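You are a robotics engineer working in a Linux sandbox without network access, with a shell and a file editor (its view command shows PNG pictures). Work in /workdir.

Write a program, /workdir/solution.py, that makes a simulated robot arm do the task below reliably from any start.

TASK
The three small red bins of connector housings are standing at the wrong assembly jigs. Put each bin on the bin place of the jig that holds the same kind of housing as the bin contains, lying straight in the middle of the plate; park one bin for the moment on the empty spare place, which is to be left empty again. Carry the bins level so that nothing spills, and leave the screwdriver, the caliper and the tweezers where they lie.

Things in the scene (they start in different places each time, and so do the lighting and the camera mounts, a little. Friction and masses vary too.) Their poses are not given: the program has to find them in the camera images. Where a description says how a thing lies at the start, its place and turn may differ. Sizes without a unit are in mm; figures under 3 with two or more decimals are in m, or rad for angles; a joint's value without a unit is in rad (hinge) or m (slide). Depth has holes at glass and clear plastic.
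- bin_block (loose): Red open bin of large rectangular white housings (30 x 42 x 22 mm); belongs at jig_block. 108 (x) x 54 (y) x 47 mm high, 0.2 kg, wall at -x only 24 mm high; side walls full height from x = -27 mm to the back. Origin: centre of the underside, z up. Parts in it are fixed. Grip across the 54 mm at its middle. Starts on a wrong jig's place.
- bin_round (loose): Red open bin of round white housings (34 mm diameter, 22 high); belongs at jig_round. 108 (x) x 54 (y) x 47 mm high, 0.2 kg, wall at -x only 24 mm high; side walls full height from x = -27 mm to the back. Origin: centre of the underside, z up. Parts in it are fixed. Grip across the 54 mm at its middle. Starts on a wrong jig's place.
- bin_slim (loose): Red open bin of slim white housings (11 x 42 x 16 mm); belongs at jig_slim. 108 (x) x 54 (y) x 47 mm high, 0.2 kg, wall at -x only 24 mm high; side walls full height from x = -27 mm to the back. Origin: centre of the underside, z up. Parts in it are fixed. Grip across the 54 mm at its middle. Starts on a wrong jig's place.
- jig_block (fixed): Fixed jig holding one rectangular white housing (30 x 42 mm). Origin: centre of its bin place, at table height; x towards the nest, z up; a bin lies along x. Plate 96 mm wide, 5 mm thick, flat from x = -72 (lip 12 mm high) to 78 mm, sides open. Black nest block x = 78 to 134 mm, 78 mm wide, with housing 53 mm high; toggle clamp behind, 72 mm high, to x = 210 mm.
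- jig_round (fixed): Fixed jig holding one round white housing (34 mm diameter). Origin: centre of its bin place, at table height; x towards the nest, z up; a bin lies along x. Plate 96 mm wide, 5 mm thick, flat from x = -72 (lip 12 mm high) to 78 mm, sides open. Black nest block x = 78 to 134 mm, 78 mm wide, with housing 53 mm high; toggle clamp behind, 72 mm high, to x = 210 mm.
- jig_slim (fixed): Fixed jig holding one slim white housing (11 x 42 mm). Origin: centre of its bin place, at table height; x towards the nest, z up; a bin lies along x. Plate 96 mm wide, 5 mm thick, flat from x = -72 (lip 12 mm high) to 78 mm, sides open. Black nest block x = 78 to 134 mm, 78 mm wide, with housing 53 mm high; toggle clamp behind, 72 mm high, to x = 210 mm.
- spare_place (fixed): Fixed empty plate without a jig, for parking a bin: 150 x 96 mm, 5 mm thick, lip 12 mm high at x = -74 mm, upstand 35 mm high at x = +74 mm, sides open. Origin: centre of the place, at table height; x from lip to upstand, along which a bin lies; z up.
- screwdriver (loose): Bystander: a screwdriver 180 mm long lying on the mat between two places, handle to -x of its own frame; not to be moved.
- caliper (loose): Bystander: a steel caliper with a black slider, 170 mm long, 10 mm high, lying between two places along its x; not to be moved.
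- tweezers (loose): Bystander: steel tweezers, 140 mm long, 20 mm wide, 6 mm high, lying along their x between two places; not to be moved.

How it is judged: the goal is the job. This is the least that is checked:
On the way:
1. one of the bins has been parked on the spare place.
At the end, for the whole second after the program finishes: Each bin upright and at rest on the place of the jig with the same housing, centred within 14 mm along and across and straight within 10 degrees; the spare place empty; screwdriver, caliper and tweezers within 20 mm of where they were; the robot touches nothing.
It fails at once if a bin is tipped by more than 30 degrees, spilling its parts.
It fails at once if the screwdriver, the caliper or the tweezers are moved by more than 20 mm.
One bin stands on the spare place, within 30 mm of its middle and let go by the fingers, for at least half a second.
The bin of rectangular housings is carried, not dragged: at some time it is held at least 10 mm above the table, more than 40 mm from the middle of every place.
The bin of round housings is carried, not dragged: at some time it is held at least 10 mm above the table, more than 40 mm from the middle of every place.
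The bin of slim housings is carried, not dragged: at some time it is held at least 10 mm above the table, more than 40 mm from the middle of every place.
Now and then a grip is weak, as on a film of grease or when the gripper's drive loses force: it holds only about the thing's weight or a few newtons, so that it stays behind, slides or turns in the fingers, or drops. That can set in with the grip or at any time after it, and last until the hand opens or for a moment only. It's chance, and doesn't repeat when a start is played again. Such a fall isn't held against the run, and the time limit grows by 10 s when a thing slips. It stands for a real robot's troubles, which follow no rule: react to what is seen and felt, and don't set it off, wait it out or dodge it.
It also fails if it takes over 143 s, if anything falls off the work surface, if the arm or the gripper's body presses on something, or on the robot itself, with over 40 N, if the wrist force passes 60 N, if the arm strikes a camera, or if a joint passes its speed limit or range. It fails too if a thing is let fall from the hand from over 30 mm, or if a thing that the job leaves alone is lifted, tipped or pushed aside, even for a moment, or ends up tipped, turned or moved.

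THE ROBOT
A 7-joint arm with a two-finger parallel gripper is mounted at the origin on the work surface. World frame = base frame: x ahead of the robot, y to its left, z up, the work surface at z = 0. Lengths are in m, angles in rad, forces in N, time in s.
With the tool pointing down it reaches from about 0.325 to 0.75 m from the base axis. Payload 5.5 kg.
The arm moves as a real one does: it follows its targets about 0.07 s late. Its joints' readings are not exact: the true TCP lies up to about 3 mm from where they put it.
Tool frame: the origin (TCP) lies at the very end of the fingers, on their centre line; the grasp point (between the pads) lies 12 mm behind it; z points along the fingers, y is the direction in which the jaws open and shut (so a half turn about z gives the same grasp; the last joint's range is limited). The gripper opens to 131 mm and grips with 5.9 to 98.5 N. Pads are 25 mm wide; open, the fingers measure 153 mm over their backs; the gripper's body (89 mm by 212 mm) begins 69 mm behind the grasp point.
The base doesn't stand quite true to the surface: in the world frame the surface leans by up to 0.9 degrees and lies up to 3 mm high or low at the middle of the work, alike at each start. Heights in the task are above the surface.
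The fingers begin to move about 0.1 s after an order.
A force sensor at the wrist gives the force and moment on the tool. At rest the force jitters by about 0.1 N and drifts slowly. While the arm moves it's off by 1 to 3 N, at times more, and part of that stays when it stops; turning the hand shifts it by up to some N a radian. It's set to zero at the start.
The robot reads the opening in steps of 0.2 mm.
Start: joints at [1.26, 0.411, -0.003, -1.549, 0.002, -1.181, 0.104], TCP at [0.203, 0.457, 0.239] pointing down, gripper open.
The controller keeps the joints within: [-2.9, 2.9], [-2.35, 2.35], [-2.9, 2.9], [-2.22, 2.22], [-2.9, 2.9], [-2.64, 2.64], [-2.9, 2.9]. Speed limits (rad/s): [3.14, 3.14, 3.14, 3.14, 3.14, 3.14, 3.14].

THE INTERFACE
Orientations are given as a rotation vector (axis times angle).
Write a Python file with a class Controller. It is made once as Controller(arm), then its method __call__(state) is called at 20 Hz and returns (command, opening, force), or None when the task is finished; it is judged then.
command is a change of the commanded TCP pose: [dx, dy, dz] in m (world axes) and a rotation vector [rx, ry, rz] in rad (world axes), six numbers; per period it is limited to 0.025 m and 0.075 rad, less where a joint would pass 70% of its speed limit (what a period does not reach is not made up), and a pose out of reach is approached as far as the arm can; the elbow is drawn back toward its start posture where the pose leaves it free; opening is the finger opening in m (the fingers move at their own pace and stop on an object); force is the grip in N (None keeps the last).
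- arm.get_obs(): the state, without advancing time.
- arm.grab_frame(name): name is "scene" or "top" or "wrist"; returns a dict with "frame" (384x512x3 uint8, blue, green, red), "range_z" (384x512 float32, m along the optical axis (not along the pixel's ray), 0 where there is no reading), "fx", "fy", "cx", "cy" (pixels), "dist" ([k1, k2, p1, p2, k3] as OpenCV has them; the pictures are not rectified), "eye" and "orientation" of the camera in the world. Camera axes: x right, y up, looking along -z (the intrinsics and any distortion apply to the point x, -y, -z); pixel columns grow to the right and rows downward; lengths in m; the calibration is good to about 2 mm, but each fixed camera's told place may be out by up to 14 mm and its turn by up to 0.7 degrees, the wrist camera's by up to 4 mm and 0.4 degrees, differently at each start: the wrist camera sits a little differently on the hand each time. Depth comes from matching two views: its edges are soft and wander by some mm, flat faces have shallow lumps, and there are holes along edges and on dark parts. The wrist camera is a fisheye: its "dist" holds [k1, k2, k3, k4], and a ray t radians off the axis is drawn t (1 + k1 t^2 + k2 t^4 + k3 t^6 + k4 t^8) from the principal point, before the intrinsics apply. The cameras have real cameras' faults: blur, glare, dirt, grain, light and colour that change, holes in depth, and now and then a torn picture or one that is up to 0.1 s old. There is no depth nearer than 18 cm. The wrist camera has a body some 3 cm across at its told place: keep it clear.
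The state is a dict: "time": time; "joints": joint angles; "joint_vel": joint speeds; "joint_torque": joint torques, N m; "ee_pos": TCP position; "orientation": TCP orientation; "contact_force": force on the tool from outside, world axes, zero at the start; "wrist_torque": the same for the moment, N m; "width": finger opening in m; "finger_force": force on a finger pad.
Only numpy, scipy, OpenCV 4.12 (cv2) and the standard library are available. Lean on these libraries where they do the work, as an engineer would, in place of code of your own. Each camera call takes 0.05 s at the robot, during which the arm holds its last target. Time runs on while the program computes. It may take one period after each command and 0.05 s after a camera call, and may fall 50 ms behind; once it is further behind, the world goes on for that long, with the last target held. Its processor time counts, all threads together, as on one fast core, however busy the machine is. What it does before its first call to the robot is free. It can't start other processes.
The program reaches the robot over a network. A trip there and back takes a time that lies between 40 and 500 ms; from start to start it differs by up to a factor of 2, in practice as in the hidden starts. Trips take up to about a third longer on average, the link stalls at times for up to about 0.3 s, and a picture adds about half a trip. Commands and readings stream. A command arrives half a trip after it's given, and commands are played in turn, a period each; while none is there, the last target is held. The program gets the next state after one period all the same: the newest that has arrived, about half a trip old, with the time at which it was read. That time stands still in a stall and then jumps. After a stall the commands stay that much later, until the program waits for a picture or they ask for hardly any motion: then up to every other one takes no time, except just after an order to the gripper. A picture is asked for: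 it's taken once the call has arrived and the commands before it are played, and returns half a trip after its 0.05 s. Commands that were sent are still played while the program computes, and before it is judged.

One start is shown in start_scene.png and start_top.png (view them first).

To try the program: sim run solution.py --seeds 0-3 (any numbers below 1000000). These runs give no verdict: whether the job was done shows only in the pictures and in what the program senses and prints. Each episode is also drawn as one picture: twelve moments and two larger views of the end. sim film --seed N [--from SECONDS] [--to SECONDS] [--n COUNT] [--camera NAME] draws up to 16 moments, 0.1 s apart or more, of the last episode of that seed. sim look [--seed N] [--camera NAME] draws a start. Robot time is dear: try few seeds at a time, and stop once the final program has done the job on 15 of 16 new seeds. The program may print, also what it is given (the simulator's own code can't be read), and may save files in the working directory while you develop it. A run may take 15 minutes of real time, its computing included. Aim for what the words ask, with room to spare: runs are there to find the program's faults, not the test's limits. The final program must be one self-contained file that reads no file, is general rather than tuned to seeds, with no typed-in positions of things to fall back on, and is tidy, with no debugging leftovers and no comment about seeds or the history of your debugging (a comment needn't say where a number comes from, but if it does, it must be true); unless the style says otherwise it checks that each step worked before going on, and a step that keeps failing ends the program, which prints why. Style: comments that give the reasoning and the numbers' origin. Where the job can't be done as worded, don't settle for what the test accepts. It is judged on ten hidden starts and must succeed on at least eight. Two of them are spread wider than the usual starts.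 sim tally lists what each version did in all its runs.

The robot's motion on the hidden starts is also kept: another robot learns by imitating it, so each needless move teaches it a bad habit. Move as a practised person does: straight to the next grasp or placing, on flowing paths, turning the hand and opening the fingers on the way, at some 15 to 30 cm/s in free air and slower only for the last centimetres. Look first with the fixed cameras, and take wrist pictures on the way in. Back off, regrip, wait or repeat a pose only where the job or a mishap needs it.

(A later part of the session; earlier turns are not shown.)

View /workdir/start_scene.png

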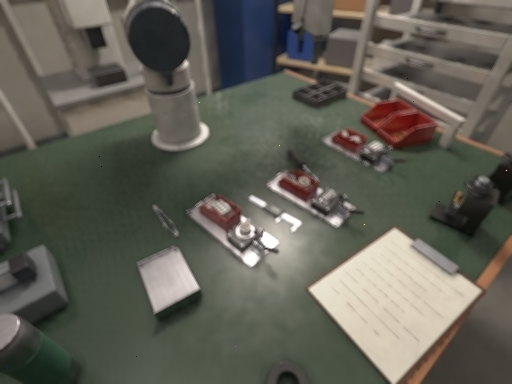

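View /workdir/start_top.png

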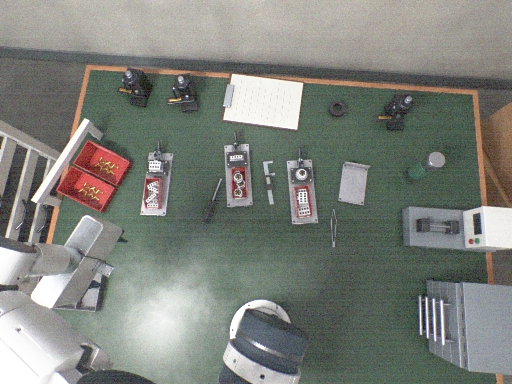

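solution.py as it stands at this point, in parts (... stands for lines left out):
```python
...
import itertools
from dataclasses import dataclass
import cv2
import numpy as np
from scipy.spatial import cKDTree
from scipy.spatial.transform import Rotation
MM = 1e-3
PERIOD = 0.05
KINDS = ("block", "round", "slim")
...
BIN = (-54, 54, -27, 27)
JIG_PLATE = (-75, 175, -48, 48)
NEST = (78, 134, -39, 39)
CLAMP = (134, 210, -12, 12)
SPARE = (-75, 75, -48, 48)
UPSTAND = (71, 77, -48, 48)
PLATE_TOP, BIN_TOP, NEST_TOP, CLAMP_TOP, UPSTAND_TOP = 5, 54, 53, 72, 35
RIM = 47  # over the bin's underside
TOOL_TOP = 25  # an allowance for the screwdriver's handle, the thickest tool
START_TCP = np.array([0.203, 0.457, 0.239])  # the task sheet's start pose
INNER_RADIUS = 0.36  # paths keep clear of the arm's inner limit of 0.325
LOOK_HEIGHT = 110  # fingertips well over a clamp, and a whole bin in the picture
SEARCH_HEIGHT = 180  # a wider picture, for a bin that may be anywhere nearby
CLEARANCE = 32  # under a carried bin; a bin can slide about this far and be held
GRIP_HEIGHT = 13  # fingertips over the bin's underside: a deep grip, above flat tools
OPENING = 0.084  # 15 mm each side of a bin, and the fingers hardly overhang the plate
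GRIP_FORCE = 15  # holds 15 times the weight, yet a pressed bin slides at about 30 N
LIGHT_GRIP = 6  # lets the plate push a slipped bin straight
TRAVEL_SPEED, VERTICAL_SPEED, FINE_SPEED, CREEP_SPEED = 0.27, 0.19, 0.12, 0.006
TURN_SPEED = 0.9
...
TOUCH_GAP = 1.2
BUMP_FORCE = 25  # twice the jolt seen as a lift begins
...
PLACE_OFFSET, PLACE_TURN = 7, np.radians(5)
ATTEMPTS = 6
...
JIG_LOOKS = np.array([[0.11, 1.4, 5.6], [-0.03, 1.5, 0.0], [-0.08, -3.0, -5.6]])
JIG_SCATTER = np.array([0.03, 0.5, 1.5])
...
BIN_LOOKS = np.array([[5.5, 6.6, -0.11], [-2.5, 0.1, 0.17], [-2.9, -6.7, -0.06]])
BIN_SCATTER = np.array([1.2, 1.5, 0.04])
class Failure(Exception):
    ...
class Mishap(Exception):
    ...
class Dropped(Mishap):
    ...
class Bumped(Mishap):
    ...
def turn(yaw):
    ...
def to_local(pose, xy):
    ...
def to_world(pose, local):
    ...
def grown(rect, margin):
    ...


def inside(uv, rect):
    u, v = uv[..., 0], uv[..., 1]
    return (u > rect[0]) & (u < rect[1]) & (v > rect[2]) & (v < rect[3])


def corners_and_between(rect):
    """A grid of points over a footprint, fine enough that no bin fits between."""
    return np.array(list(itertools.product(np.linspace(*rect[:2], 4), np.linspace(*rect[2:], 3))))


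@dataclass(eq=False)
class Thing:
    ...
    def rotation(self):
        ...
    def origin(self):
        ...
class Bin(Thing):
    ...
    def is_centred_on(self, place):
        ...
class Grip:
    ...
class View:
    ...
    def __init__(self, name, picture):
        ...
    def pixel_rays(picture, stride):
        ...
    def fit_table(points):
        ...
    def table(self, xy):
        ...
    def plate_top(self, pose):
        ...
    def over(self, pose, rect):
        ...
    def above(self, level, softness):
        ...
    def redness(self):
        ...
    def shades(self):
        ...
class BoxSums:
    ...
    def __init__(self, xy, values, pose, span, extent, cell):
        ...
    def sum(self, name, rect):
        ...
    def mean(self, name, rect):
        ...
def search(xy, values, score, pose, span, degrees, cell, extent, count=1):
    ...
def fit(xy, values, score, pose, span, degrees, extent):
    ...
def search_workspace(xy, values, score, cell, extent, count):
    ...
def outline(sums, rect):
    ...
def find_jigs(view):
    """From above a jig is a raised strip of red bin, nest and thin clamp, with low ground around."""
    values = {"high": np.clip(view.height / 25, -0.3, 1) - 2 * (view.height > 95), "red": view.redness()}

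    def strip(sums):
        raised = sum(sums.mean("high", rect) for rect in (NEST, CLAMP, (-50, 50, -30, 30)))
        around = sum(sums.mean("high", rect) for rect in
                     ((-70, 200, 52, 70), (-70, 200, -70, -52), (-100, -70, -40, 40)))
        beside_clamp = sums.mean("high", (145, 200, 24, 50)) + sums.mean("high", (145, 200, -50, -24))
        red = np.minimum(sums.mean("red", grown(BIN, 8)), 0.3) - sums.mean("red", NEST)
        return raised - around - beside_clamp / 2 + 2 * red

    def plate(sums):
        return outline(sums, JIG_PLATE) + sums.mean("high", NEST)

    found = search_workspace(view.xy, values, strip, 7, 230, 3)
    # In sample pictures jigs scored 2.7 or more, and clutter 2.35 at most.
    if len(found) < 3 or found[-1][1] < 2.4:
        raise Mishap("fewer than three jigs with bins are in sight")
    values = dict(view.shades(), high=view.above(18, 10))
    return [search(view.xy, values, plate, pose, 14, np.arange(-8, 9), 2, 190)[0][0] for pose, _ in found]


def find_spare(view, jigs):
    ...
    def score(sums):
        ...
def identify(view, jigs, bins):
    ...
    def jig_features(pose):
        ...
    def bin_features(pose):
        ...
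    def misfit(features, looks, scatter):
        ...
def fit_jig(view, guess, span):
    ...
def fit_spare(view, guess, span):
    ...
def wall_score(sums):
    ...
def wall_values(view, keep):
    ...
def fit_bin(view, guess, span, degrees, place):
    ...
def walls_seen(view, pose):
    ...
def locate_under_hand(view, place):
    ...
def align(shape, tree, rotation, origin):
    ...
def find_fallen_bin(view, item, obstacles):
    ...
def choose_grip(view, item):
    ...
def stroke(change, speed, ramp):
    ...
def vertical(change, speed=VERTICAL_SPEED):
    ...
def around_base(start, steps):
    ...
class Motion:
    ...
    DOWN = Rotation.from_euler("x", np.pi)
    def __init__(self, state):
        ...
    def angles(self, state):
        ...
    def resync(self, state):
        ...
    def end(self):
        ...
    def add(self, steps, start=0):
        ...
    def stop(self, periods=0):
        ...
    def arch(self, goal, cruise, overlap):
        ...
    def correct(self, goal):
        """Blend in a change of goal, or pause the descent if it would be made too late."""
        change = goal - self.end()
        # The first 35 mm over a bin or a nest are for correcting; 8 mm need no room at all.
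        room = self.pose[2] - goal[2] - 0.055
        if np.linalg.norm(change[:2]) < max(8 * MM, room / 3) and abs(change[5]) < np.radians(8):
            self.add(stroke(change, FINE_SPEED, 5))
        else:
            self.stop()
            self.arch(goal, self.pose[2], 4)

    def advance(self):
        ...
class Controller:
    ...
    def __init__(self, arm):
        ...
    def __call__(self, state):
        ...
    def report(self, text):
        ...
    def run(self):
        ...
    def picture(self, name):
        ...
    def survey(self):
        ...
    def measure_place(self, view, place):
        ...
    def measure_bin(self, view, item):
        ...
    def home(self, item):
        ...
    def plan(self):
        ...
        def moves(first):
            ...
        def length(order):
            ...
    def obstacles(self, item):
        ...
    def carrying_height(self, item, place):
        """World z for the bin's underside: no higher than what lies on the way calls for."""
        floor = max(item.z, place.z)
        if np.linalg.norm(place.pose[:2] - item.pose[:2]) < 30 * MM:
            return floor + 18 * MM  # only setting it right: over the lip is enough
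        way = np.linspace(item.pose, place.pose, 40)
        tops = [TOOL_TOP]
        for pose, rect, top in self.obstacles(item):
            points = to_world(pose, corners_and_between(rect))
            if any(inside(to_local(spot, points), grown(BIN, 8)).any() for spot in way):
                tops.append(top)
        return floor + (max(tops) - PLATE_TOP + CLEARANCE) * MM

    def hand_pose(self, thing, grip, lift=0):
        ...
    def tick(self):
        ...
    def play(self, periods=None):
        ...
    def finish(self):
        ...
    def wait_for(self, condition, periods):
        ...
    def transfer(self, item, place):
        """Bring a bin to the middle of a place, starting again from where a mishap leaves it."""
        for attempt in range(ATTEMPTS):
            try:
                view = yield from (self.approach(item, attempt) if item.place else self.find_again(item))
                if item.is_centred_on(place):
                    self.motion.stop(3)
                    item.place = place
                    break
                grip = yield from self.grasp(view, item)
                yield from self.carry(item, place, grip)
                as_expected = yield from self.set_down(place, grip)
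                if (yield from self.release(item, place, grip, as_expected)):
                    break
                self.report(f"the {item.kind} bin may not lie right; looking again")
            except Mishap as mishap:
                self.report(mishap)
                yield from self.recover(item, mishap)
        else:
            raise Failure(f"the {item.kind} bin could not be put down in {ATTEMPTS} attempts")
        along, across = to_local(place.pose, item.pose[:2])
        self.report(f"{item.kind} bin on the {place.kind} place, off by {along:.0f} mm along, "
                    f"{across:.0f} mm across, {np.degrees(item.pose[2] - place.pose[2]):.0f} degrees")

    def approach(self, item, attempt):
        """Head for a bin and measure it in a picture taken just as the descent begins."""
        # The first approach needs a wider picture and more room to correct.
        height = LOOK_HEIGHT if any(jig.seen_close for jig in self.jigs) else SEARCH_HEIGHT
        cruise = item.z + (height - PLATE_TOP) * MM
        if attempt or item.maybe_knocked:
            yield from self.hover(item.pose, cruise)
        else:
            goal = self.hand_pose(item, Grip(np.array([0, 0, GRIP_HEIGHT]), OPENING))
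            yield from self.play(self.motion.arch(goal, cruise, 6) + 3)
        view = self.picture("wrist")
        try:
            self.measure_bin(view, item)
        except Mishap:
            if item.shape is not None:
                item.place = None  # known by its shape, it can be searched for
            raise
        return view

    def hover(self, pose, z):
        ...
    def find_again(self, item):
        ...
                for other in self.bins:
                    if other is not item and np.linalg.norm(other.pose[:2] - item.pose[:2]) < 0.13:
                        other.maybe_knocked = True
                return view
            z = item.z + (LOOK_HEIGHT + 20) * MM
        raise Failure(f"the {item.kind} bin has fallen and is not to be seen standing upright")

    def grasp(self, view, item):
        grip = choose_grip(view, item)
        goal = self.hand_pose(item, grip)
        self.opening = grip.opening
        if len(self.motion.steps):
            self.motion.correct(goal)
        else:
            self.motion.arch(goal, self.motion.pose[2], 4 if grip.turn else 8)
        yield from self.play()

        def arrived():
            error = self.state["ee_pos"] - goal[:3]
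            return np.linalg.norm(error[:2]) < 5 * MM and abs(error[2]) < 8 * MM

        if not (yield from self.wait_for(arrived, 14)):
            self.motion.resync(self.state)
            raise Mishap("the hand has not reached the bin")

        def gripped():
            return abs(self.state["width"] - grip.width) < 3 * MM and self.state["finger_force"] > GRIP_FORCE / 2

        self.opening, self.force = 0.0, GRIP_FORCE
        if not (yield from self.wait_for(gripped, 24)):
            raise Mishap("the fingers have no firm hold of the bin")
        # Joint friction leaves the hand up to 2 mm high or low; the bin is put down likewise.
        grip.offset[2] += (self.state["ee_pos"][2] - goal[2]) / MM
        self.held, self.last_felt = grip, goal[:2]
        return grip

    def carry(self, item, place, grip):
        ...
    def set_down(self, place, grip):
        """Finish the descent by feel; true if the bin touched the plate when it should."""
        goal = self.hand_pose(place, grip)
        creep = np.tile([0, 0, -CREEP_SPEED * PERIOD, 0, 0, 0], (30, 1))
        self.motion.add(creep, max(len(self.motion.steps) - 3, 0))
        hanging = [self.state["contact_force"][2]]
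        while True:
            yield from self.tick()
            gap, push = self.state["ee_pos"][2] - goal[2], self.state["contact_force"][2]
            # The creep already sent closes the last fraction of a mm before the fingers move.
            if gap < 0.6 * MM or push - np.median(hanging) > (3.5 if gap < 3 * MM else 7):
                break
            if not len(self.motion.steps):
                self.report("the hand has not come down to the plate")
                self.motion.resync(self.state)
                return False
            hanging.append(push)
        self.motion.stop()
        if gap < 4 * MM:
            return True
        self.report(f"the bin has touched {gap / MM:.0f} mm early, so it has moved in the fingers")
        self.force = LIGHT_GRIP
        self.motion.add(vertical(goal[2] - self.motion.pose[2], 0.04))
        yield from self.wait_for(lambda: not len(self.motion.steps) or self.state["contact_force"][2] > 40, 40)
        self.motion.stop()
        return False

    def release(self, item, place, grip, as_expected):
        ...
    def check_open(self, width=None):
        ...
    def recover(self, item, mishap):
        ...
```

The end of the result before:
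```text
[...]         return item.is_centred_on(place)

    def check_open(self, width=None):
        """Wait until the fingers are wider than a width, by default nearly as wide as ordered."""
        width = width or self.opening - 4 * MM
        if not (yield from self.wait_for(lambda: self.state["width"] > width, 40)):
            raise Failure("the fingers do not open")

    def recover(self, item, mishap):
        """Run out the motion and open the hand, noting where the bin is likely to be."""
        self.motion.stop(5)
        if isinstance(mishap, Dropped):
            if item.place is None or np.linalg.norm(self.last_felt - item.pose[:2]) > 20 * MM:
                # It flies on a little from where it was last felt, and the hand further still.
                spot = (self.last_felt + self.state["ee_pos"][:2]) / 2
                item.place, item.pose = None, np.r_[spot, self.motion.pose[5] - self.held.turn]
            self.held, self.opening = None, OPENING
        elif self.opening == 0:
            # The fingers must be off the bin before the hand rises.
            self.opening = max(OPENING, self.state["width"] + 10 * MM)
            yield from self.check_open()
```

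```bash
cd /workdir; python3 - <<'E'
s=open('solution.py').read()
def rep(a,b):
    global s
    assert s.count(a)==1,(a,s.count(a)); s=s.replace(a,b)
rep('''lambda: not len(self.motion.steps) or self.state["contact_force"][2] > 40, 40)''','''lambda: self.state["contact_force"][2] > 40, len(self.motion.steps))''')
rep('''        # The first 35 mm over a bin or a nest are for correcting; 8 mm need no room at all.
''','''        # The last 55 mm lead past the rim or the nest, so a correction has to fit into
        # the descent above them, unless it is within the clearance there anyway.
''')
rep('''    # In sample pictures jigs scored 2.7 or more, and clutter 2.35 at most.
    if len(found) < 3 or found[-1][1] < 2.4:''','''    # In sample pictures jigs scored about 3, and the best of the clutter about 2.
    if len(found) < 3 or found[-1][1] < 2.25:''')
rep('''    def approach(self, item, attempt):
        """Head for a bin and measure it in a picture taken just as the descent begins."""''','''    def approach(self, item, retry):
        """Head for a bin and measure it in a picture taken just as the descent begins.

        After a mishap the bin's pose is in doubt, so the hand looks before it descends.
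        """''')
rep("if attempt or item.maybe_knocked","if retry or item.maybe_knocked")
rep("self.approach(item, attempt) if","self.approach(item, attempt > 0) if")
rep('''    def grasp(self, view, item):
''','''    def grasp(self, view, item):
        """Go down around a bin and close, checking the hand's place and then the hold."""
''')
s=s.replace("corners_and_between","footprint_points")
open('solution.py','w').write(s)
E
sim run solution.py --seeds 100-107
```

```text
seed 100: ran (27.78 s, 0.37 s of it while the program computed)
  peaks (forces smoothed over 0.04 s; joint_speed as a share of its limit): {'wrist_N': 11.73, 'joint_speed': 0.29}
  printed:
      0.0 s  slim bin at block jig, block bin at round jig, round bin at slim jig
      7.3 s  round bin on the spare place, off by 2 mm along, -1 mm across, 0 degrees
     14.5 s  slim bin on the slim place, off by 0 mm along, 0 mm across, 0 degrees
     20.5 s  block bin on the block place, off by 0 mm along, 0 mm across, 0 degrees
     25.5 s  round bin on the round place, off by -1 mm along, 0 mm across, 0 degrees
     25.5 s  done: every bin is at its own jig and the spare place is empty
seed 101: ran (31.27 s, 0.38 s of it while the program computed)
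  peaks (forces smoothed over 0.04 s; joint_speed as a share of its limit): {'wrist_N': 15.33, 'joint_speed': 0.31}
  printed:
      0.0 s  block bin at round jig, slim bin at block jig, round bin at slim jig
      9.6 s  block bin on the spare place, off by 1 mm along, -1 mm across, 0 degrees
     15.1 s  round bin on the round place, off by -1 mm along, 0 mm across, 0 degrees
     21.2 s  slim bin on the slim place, off by -1 mm along, 0 mm across, 0 degrees
     28.9 s  block bin on the block place, off by 1 mm along, -1 mm across, 0 degrees
     28.9 s  done: every bin is at its own jig and the spare place is empty
seed 102: ran (29.97 s, 0.35 s of it while the program computed)
  peaks (forces smoothed over 0.04 s; joint_speed as a share of its limit): {'wrist_N': 10.61, 'joint_speed': 0.22}
  printed:
      0.0 s  round bin at slim jig, block bin at round jig, slim bin at block jig
      8.4 s  round bin on the spare place, off by -1 mm along, -0 mm across, 0 degrees
     15.2 s  slim bin on the slim place, off by -1 mm along, -0 mm across, 0 degrees
     22.4 s  block bin on the block place, off by -1 mm along, -1 mm across, 0 degrees
     27.7 s  round bin on the round place, off by -1 mm along, 0 mm across, 0 degrees
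     27.7 s  done: every bin is at its own jig and the spare place is empty
seed 103: ran (34.19 s, 0.42 s of it while the program computed)
  peaks (forces smoothed over 0.04 s; joint_speed as a share of its limit): {'wrist_N': 13.44, 'joint_speed': 0.28}
  printed:
      0.0 s  round bin at slim jig, slim bin at block jig, block bin at round jig
      4.4 s  the bin has slipped out of the fingers
     11.8 s  slim bin on the spare place, off by -1 mm along, -3 mm across, 0 degrees
     18.6 s  block bin on the block place, off by -0 mm along, -0 mm across, 0 degrees
     25.6 s  round bin on the round place, off by -0 mm along, 1 mm across, 0 degrees
     32.0 s  slim bin on the slim place, off by 2 mm along, -1 mm across, 0 degrees
     32.0 s  done: every bin is at its own jig and the spare place is empty
seed 104: ran (31.66 s, 0.34 s of it while the program computed)
  peaks (forces smoothed over 0.04 s; joint_speed as a share of its limit): {'wrist_N': 14.9, 'joint_speed': 0.21}
  printed:
      0.0 s  block bin at round jig, slim bin at block jig, round bin at slim jig
      8.8 s  round bin on the spare place, off by 0 mm along, 1 mm across, 0 degrees
     12.1 s  the bin has slipped out of the fingers
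     16.9 s  slim bin on the slim place, off by 0 mm along, 0 mm across, 0 degrees
     22.8 s  block bin on the block place, off by -1 mm along, -2 mm across, 0 degrees
     29.4 s  round bin on the round place, off by 1 mm along, 0 mm across, 0 degrees
     29.4 s  done: every bin is at its own jig and the spare place is empty
seed 105: ran (28.87 s, 0.33 s of it while the program computed)
  peaks (forces smoothed over 0.04 s; joint_speed as a share of its limit): {'wrist_N': 15.25, 'joint_speed': 0.2}
  printed:
      0.0 s  slim bin at block jig, round bin at slim jig, block bin at round jig
      6.5 s  block bin on the spare place, off by 1 mm along, -4 mm across, 0 degrees
     12.7 s  round bin on the round place, off by -1 mm along, 0 mm across, 0 degrees
     19.7 s  slim bin on the slim place, off by -1 mm along, -1 mm across, 0 degrees
     26.7 s  block bin on the block place, off by 1 mm along, -1 mm across, 0 degrees
     26.7 s  done: every bin is at its own jig and the spare place is empty
seed 106: ran (31.42 s, 0.34 s of it while the program computed)
  peaks (forces smoothed over 0.04 s; joint_speed as a share of its limit): {'wrist_N': 14.66, 'joint_speed': 0.24}
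  printed:
      0.0 s  slim bin at block jig, block bin at round jig, round bin at slim jig
      9.3 s  round bin on the spare place, off by -2 mm along, -0 mm across, 0 degrees
     14.6 s  slim bin on the slim place, off by -1 mm along, -0 mm across, 0 degrees
     21.3 s  block bin on the block place, off by -0 mm along, 0 mm across, 0 degrees
     29.2 s  round bin on the round place, off by 1 mm along, -0 mm across, 0 degrees
     29.2 s  done: every bin is at its own jig and the spare place is empty
seed 107: ran (28.45 s, 0.29 s of it while the program computed)
  peaks (forces smoothed over 0.04 s; joint_speed as a share of its limit): {'wrist_N': 13.73, 'joint_speed': 0.27}
  printed:
      0.0 s  round bin at slim jig, block bin at round jig, slim bin at block jig
      7.1 s  block bin on the spare place, off by -1 mm along, -2 mm across, 0 degrees
     12.0 s  round bin on the round place, off by -1 mm along, -1 mm across, 0 degrees
     20.8 s  slim bin on the slim place, off by -2 mm along, 1 mm across, 0 degrees
     26.2 s  block bin on the block place, off by -1 mm along, -0 mm across, 0 degrees
     26.2 s  done: every bin is at its own jig and the spare place is empty
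seed 100 drawn, picture: /workdir/pics/film_44_100.png
seed 101 drawn, picture: /workdir/pics/film_44_101.png
seed 102 drawn, picture: /workdir/pics/film_44_102.png
seed 103 drawn, picture: /workdir/pics/film_44_103.png
seed 104 drawn, picture: /workdir/pics/film_44_104.png
seed 105 drawn, picture: /workdir/pics/film_44_105.png
seed 106 drawn, picture: /workdir/pics/film_44_106.png
seed 107 drawn, picture: /workdir/pics/film_44_107.png
8 run
```

```bash
cd /workdir; sim run solution.py --seeds 108-115 | grep -v drawn; python3 - <<'E'
import cv2,glob,numpy as np
for name,r in (('a',range(100,108)),('b',range(108,116))):
    ims=[]
    for s in r:
        im=cv2.imread(glob.glob('pics/film_*_%d.png'%s)[-1])
        up=lambda x:cv2.resize(x,(450,338))
        row=np.hstack([up(im[:225,:300]),up(im[675:,:600]) ,up(im[675:,600:])[:, :]]);row=np.hstack([up(im[450:675,900:]),row[:,450:]]) if 0 else row
        row=cv2.resize(row,(1020,255));cv2.putText(row,str(s),(5,245),0,.7,(0,255,255),2);ims.append(row)
    cv2.imwrite(name+'.png',np.vstack([np.hstack(ims[i:i+2]) for i in range(0,8,2)]))
E
```

View /workdir/a.png

View /workdir/b.png

```text
seed 108: ran (30.71 s, 0.34 s of it while the program computed)
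  peaks (forces smoothed over 0.04 s; joint_speed as a share of its limit): {'wrist_N': 25.59, 'joint_speed': 0.26}
  printed:
      0.0 s  slim bin at block jig, round bin at slim jig, block bin at round jig
      7.8 s  block bin on the spare place, off by -1 mm along, -1 mm across, 0 degrees
     13.7 s  round bin on the round place, off by -1 mm along, -1 mm across, 0 degrees
     20.9 s  slim bin on the slim place, off by 1 mm along, 0 mm across, 0 degrees
     28.4 s  block bin on the block place, off by -2 mm along, 1 mm across, 0 degrees
     28.4 s  done: every bin is at its own jig and the spare place is empty
seed 109: ran (31.7 s, 0.35 s of it while the program computed)
  peaks (forces smoothed over 0.04 s; joint_speed as a share of its limit): {'wrist_N': 8.14, 'joint_speed': 0.2}
  printed:
      0.0 s  slim bin at block jig, round bin at slim jig, block bin at round jig
      7.7 s  block bin on the spare place, off by 1 mm along, -3 mm across, 0 degrees
     17.0 s  round bin on the round place, off by 1 mm along, 1 mm across, 0 degrees
     23.9 s  slim bin on the slim place, off by 1 mm along, 1 mm across, 0 degrees
     29.5 s  block bin on the block place, off by -1 mm along, 1 mm across, 0 degrees
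     29.5 s  done: every bin is at its own jig and the spare place is empty
seed 110: ran (31.26 s, 0.3 s of it while the program computed)
  peaks (forces smoothed over 0.04 s; joint_speed as a share of its limit): {'wrist_N': 27.22, 'joint_speed': 0.25}
  printed:
      0.0 s  round bin at slim jig, slim bin at block jig, block bin at round jig
      8.1 s  the bin has touched 5 mm early, so it has moved in the fingers
      8.5 s  the slim bin may not lie right; looking again
      9.4 s  slim bin on the spare place, off by -1 mm along, 3 mm across, 0 degrees
     14.9 s  block bin on the block place, off by 0 mm along, -1 mm across, 0 degrees
     21.5 s  round bin on the round place, off by 1 mm along, 0 mm across, 0 degrees
     29.1 s  slim bin on the slim place, off by 2 mm along, 0 mm across, 0 degrees
     29.1 s  done: every bin is at its own jig and the spare place is empty
seed 111: ran (28.25 s, 0.33 s of it while the program computed)
  peaks (forces smoothed over 0.04 s; joint_speed as a share of its limit): {'wrist_N': 28.43, 'joint_speed': 0.19}
  printed:
      0.0 s  block bin at round jig, slim bin at block jig, round bin at slim jig
      6.8 s  round bin on the spare place, off by -0 mm along, -1 mm across, 0 degrees
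     12.6 s  slim bin on the slim place, off by -1 mm along, 1 mm across, 0 degrees
     18.6 s  block bin on the block place, off by 0 mm along, -1 mm across, 0 degrees
     26.0 s  round bin on the round place, off by 0 mm along, -1 mm across, 0 degrees
     26.0 s  done: every bin is at its own jig and the spare place is empty
seed 112: ran (34.38 s, 0.35 s of it while the program computed)
  peaks (forces smoothed over 0.04 s; joint_speed as a share of its limit): {'wrist_N': 28.86, 'joint_speed': 0.24}
  printed:
      0.0 s  block bin at round jig, slim bin at block jig, round bin at slim jig
      7.9 s  slim bin on the spare place, off by -0 mm along, -4 mm across, 0 degrees
     11.5 s  the bin has slipped out of the fingers
     16.7 s  block bin on the block place, off by -1 mm along, -0 mm across, 0 degrees
     23.9 s  round bin on the round place, off by 1 mm along, -0 mm across, 0 degrees
     32.1 s  slim bin on the slim place, off by -0 mm along, 0 mm across, 0 degrees
     32.1 s  done: every bin is at its own jig and the spare place is empty
seed 113: ran (26.8 s, 0.31 s of it while the program computed)
  peaks (forces smoothed over 0.04 s; joint_speed as a share of its limit): {'wrist_N': 8.97, 'joint_speed': 0.18}
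  printed:
      0.0 s  block bin at round jig, slim bin at block jig, round bin at slim jig
      6.2 s  slim bin on the spare place, off by 0 mm along, -1 mm across, 0 degrees
     13.4 s  block bin on the block place, off by 0 mm along, 1 mm across, 0 degrees
     19.1 s  round bin on the round place, off by -1 mm along, -0 mm across, 0 degrees
     24.6 s  slim bin on the slim place, off by -1 mm along, -1 mm across, 0 degrees
     24.6 s  done: every bin is at its own jig and the spare place is empty
seed 114: ran (28.48 s, 0.33 s of it while the program computed)
  peaks (forces smoothed over 0.04 s; joint_speed as a share of its limit): {'wrist_N': 22.84, 'joint_speed': 0.26}
  printed:
      0.0 s  block bin at round jig, round bin at slim jig, slim bin at block jig
      8.2 s  block bin on the spare place, off by -0 mm along, -0 mm across, 0 degrees
     14.4 s  round bin on the round place, off by -1 mm along, 1 mm across, 0 degrees
     19.8 s  slim bin on the slim place, off by 1 mm along, 0 mm across, 0 degrees
     26.0 s  block bin on the block place, off by -1 mm along, 1 mm across, 0 degrees
     26.0 s  done: every bin is at its own jig and the spare place is empty
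seed 115: ran (32.82 s, 0.3 s of it while the program computed)
  peaks (forces smoothed over 0.04 s; joint_speed as a share of its limit): {'wrist_N': 22.71, 'joint_speed': 0.24}
  printed:
      0.0 s  block bin at round jig, round bin at slim jig, slim bin at block jig
      8.1 s  slim bin on the spare place, off by -3 mm along, 0 mm across, 0 degrees
     15.0 s  block bin on the block place, off by -2 mm along, 0 mm across, 0 degrees
     21.5 s  round bin on the round place, off by -0 mm along, 0 mm across, 0 degrees
     30.6 s  slim bin on the slim place, off by -0 mm along, -1 mm across, 0 degrees
     30.6 s  done: every bin is at its own jig and the spare place is empty
8 run
```

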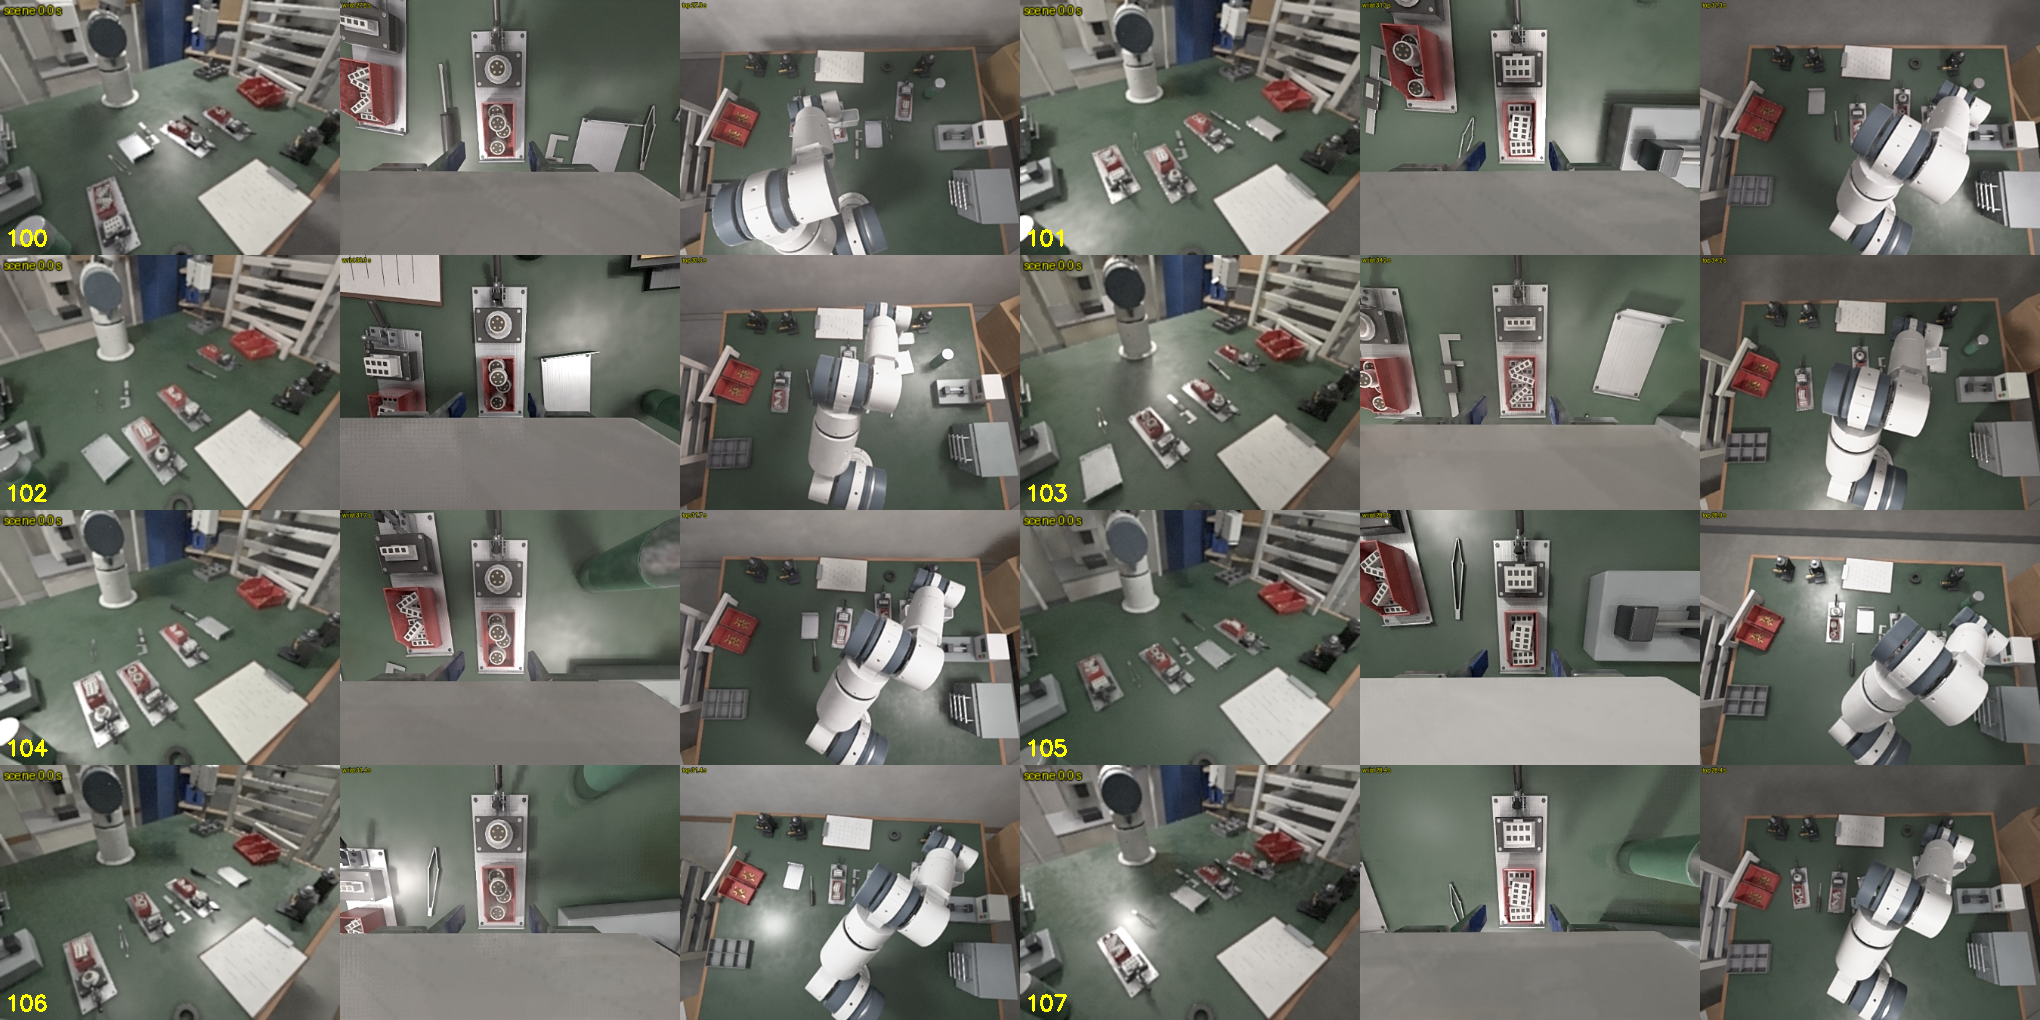

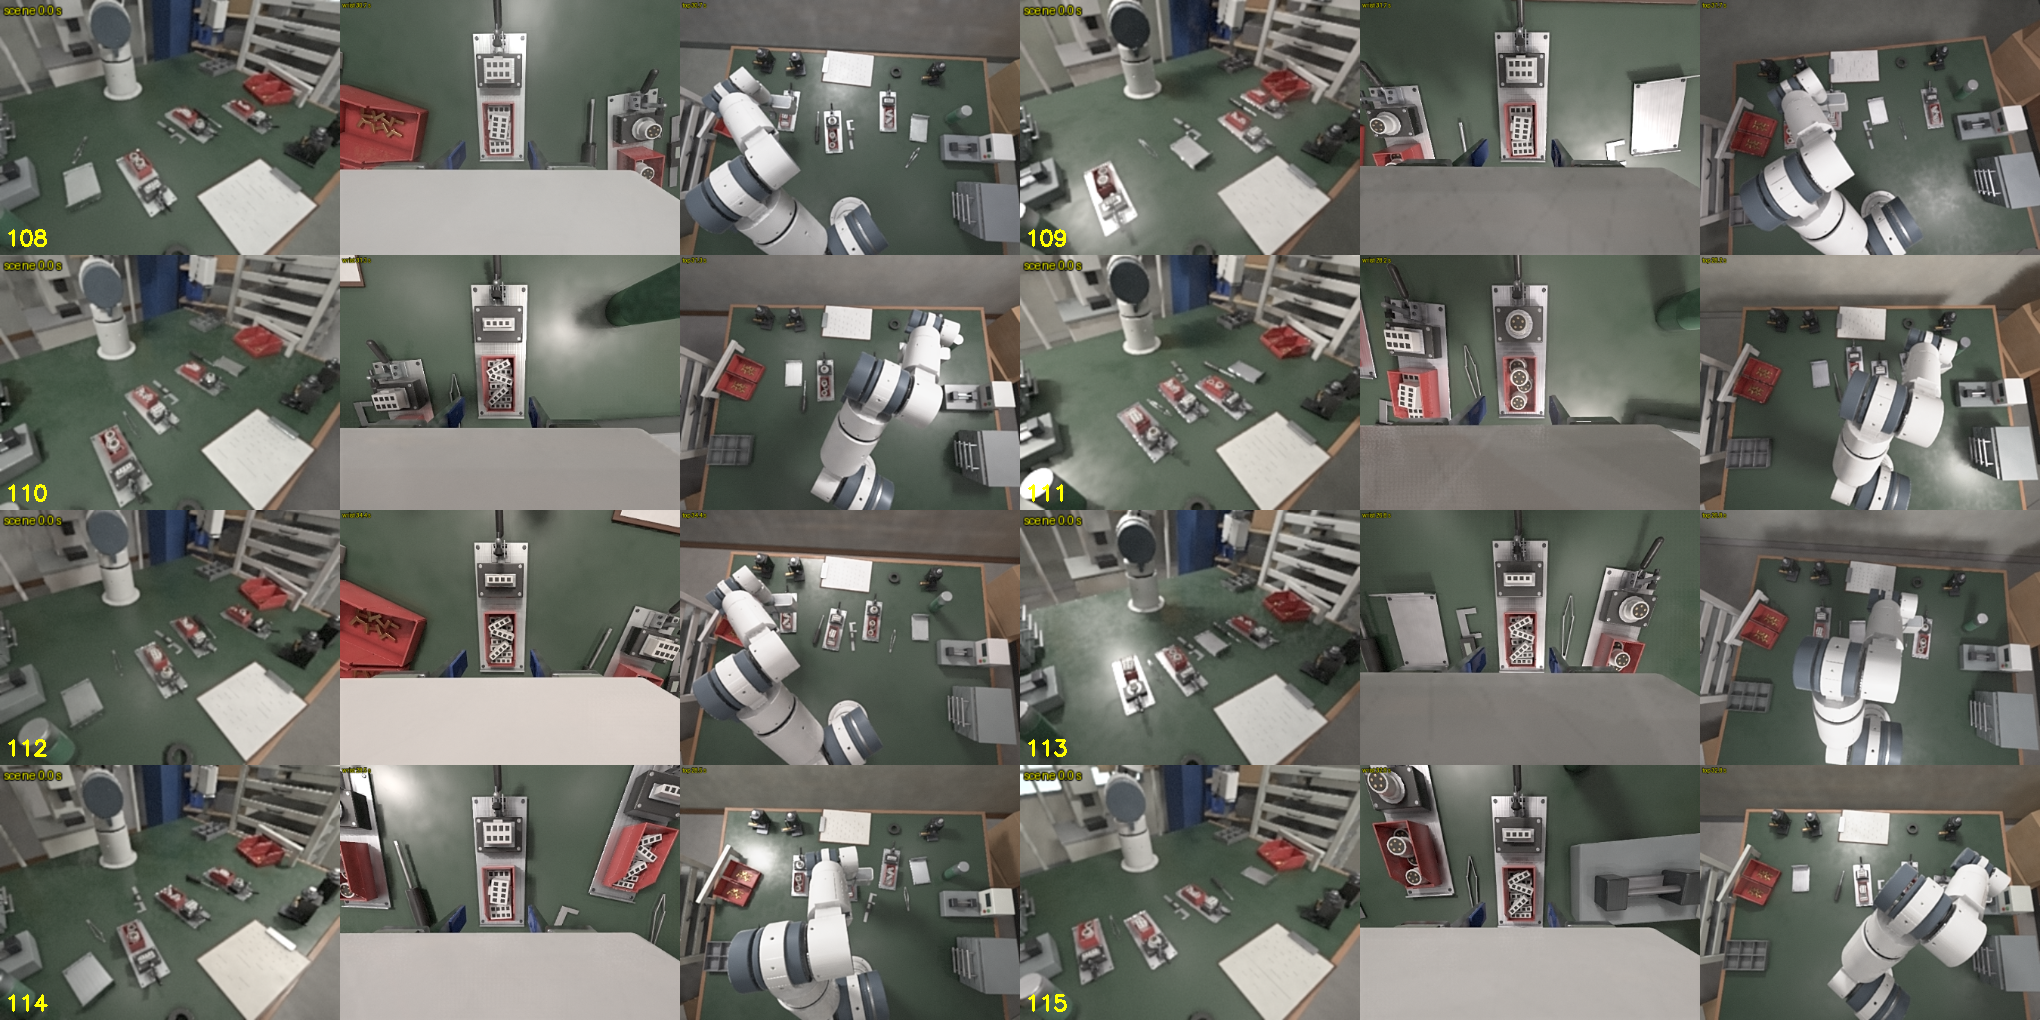

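```bash
cd /workdir; sim tally | tail -8; rm -rf d __pycache__ D.pkl a.png b.png top.png scene.png t?.py v*.py g.py pl.py per.py cap.py exp*.py inj*.py dev*.py; ls; grep -n -i -E "seed|debug|open\(" solution.py | grep -v check_open; wc -l solution.py
```

```text
version 5, exp2.py: 1 runs, on seeds 2; peak wrist force 4 N, highest fall 0 mm, largest shift of a thing to be left alone 0 mm
version 6, dev.py: 2 runs, on seeds 0-1; peak wrist force 34 N, highest fall 0 mm, largest shift of a thing to be left alone 0 mm
version 7, dev2.py: 1 runs, on seeds 3; peak wrist force 33 N, highest fall 24 mm, largest shift of a thing to be left alone 24 mm
version 8, dev.py: 4 runs, on seeds 4-7; peak wrist force 31 N, highest fall 0 mm, largest shift of a thing to be left alone 1 mm
version 9, dev2.py: 4 runs, on seeds 8-11; peak wrist force 60 N, highest fall 41 mm, largest shift of a thing to be left alone 0 mm
version 10, dev2.py: 4 runs, on seeds 12-15; peak wrist force 33 N, highest fall 67 mm, largest shift of a thing to be left alone 30 mm
version 11, dev2.py: 2 runs, on seeds 16-17; peak wrist force 11 N, highest fall 0 mm, largest shift of a thing to be left alone 0 mm
version 12, solution.py as it stands: 16 runs, on seeds 100-115; peak wrist force 29 N, highest fall 0 mm, largest shift of a thing to be left alone 0 mm
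pics
solution.py
start_scene.png
start_top.png
982 solution.py
```

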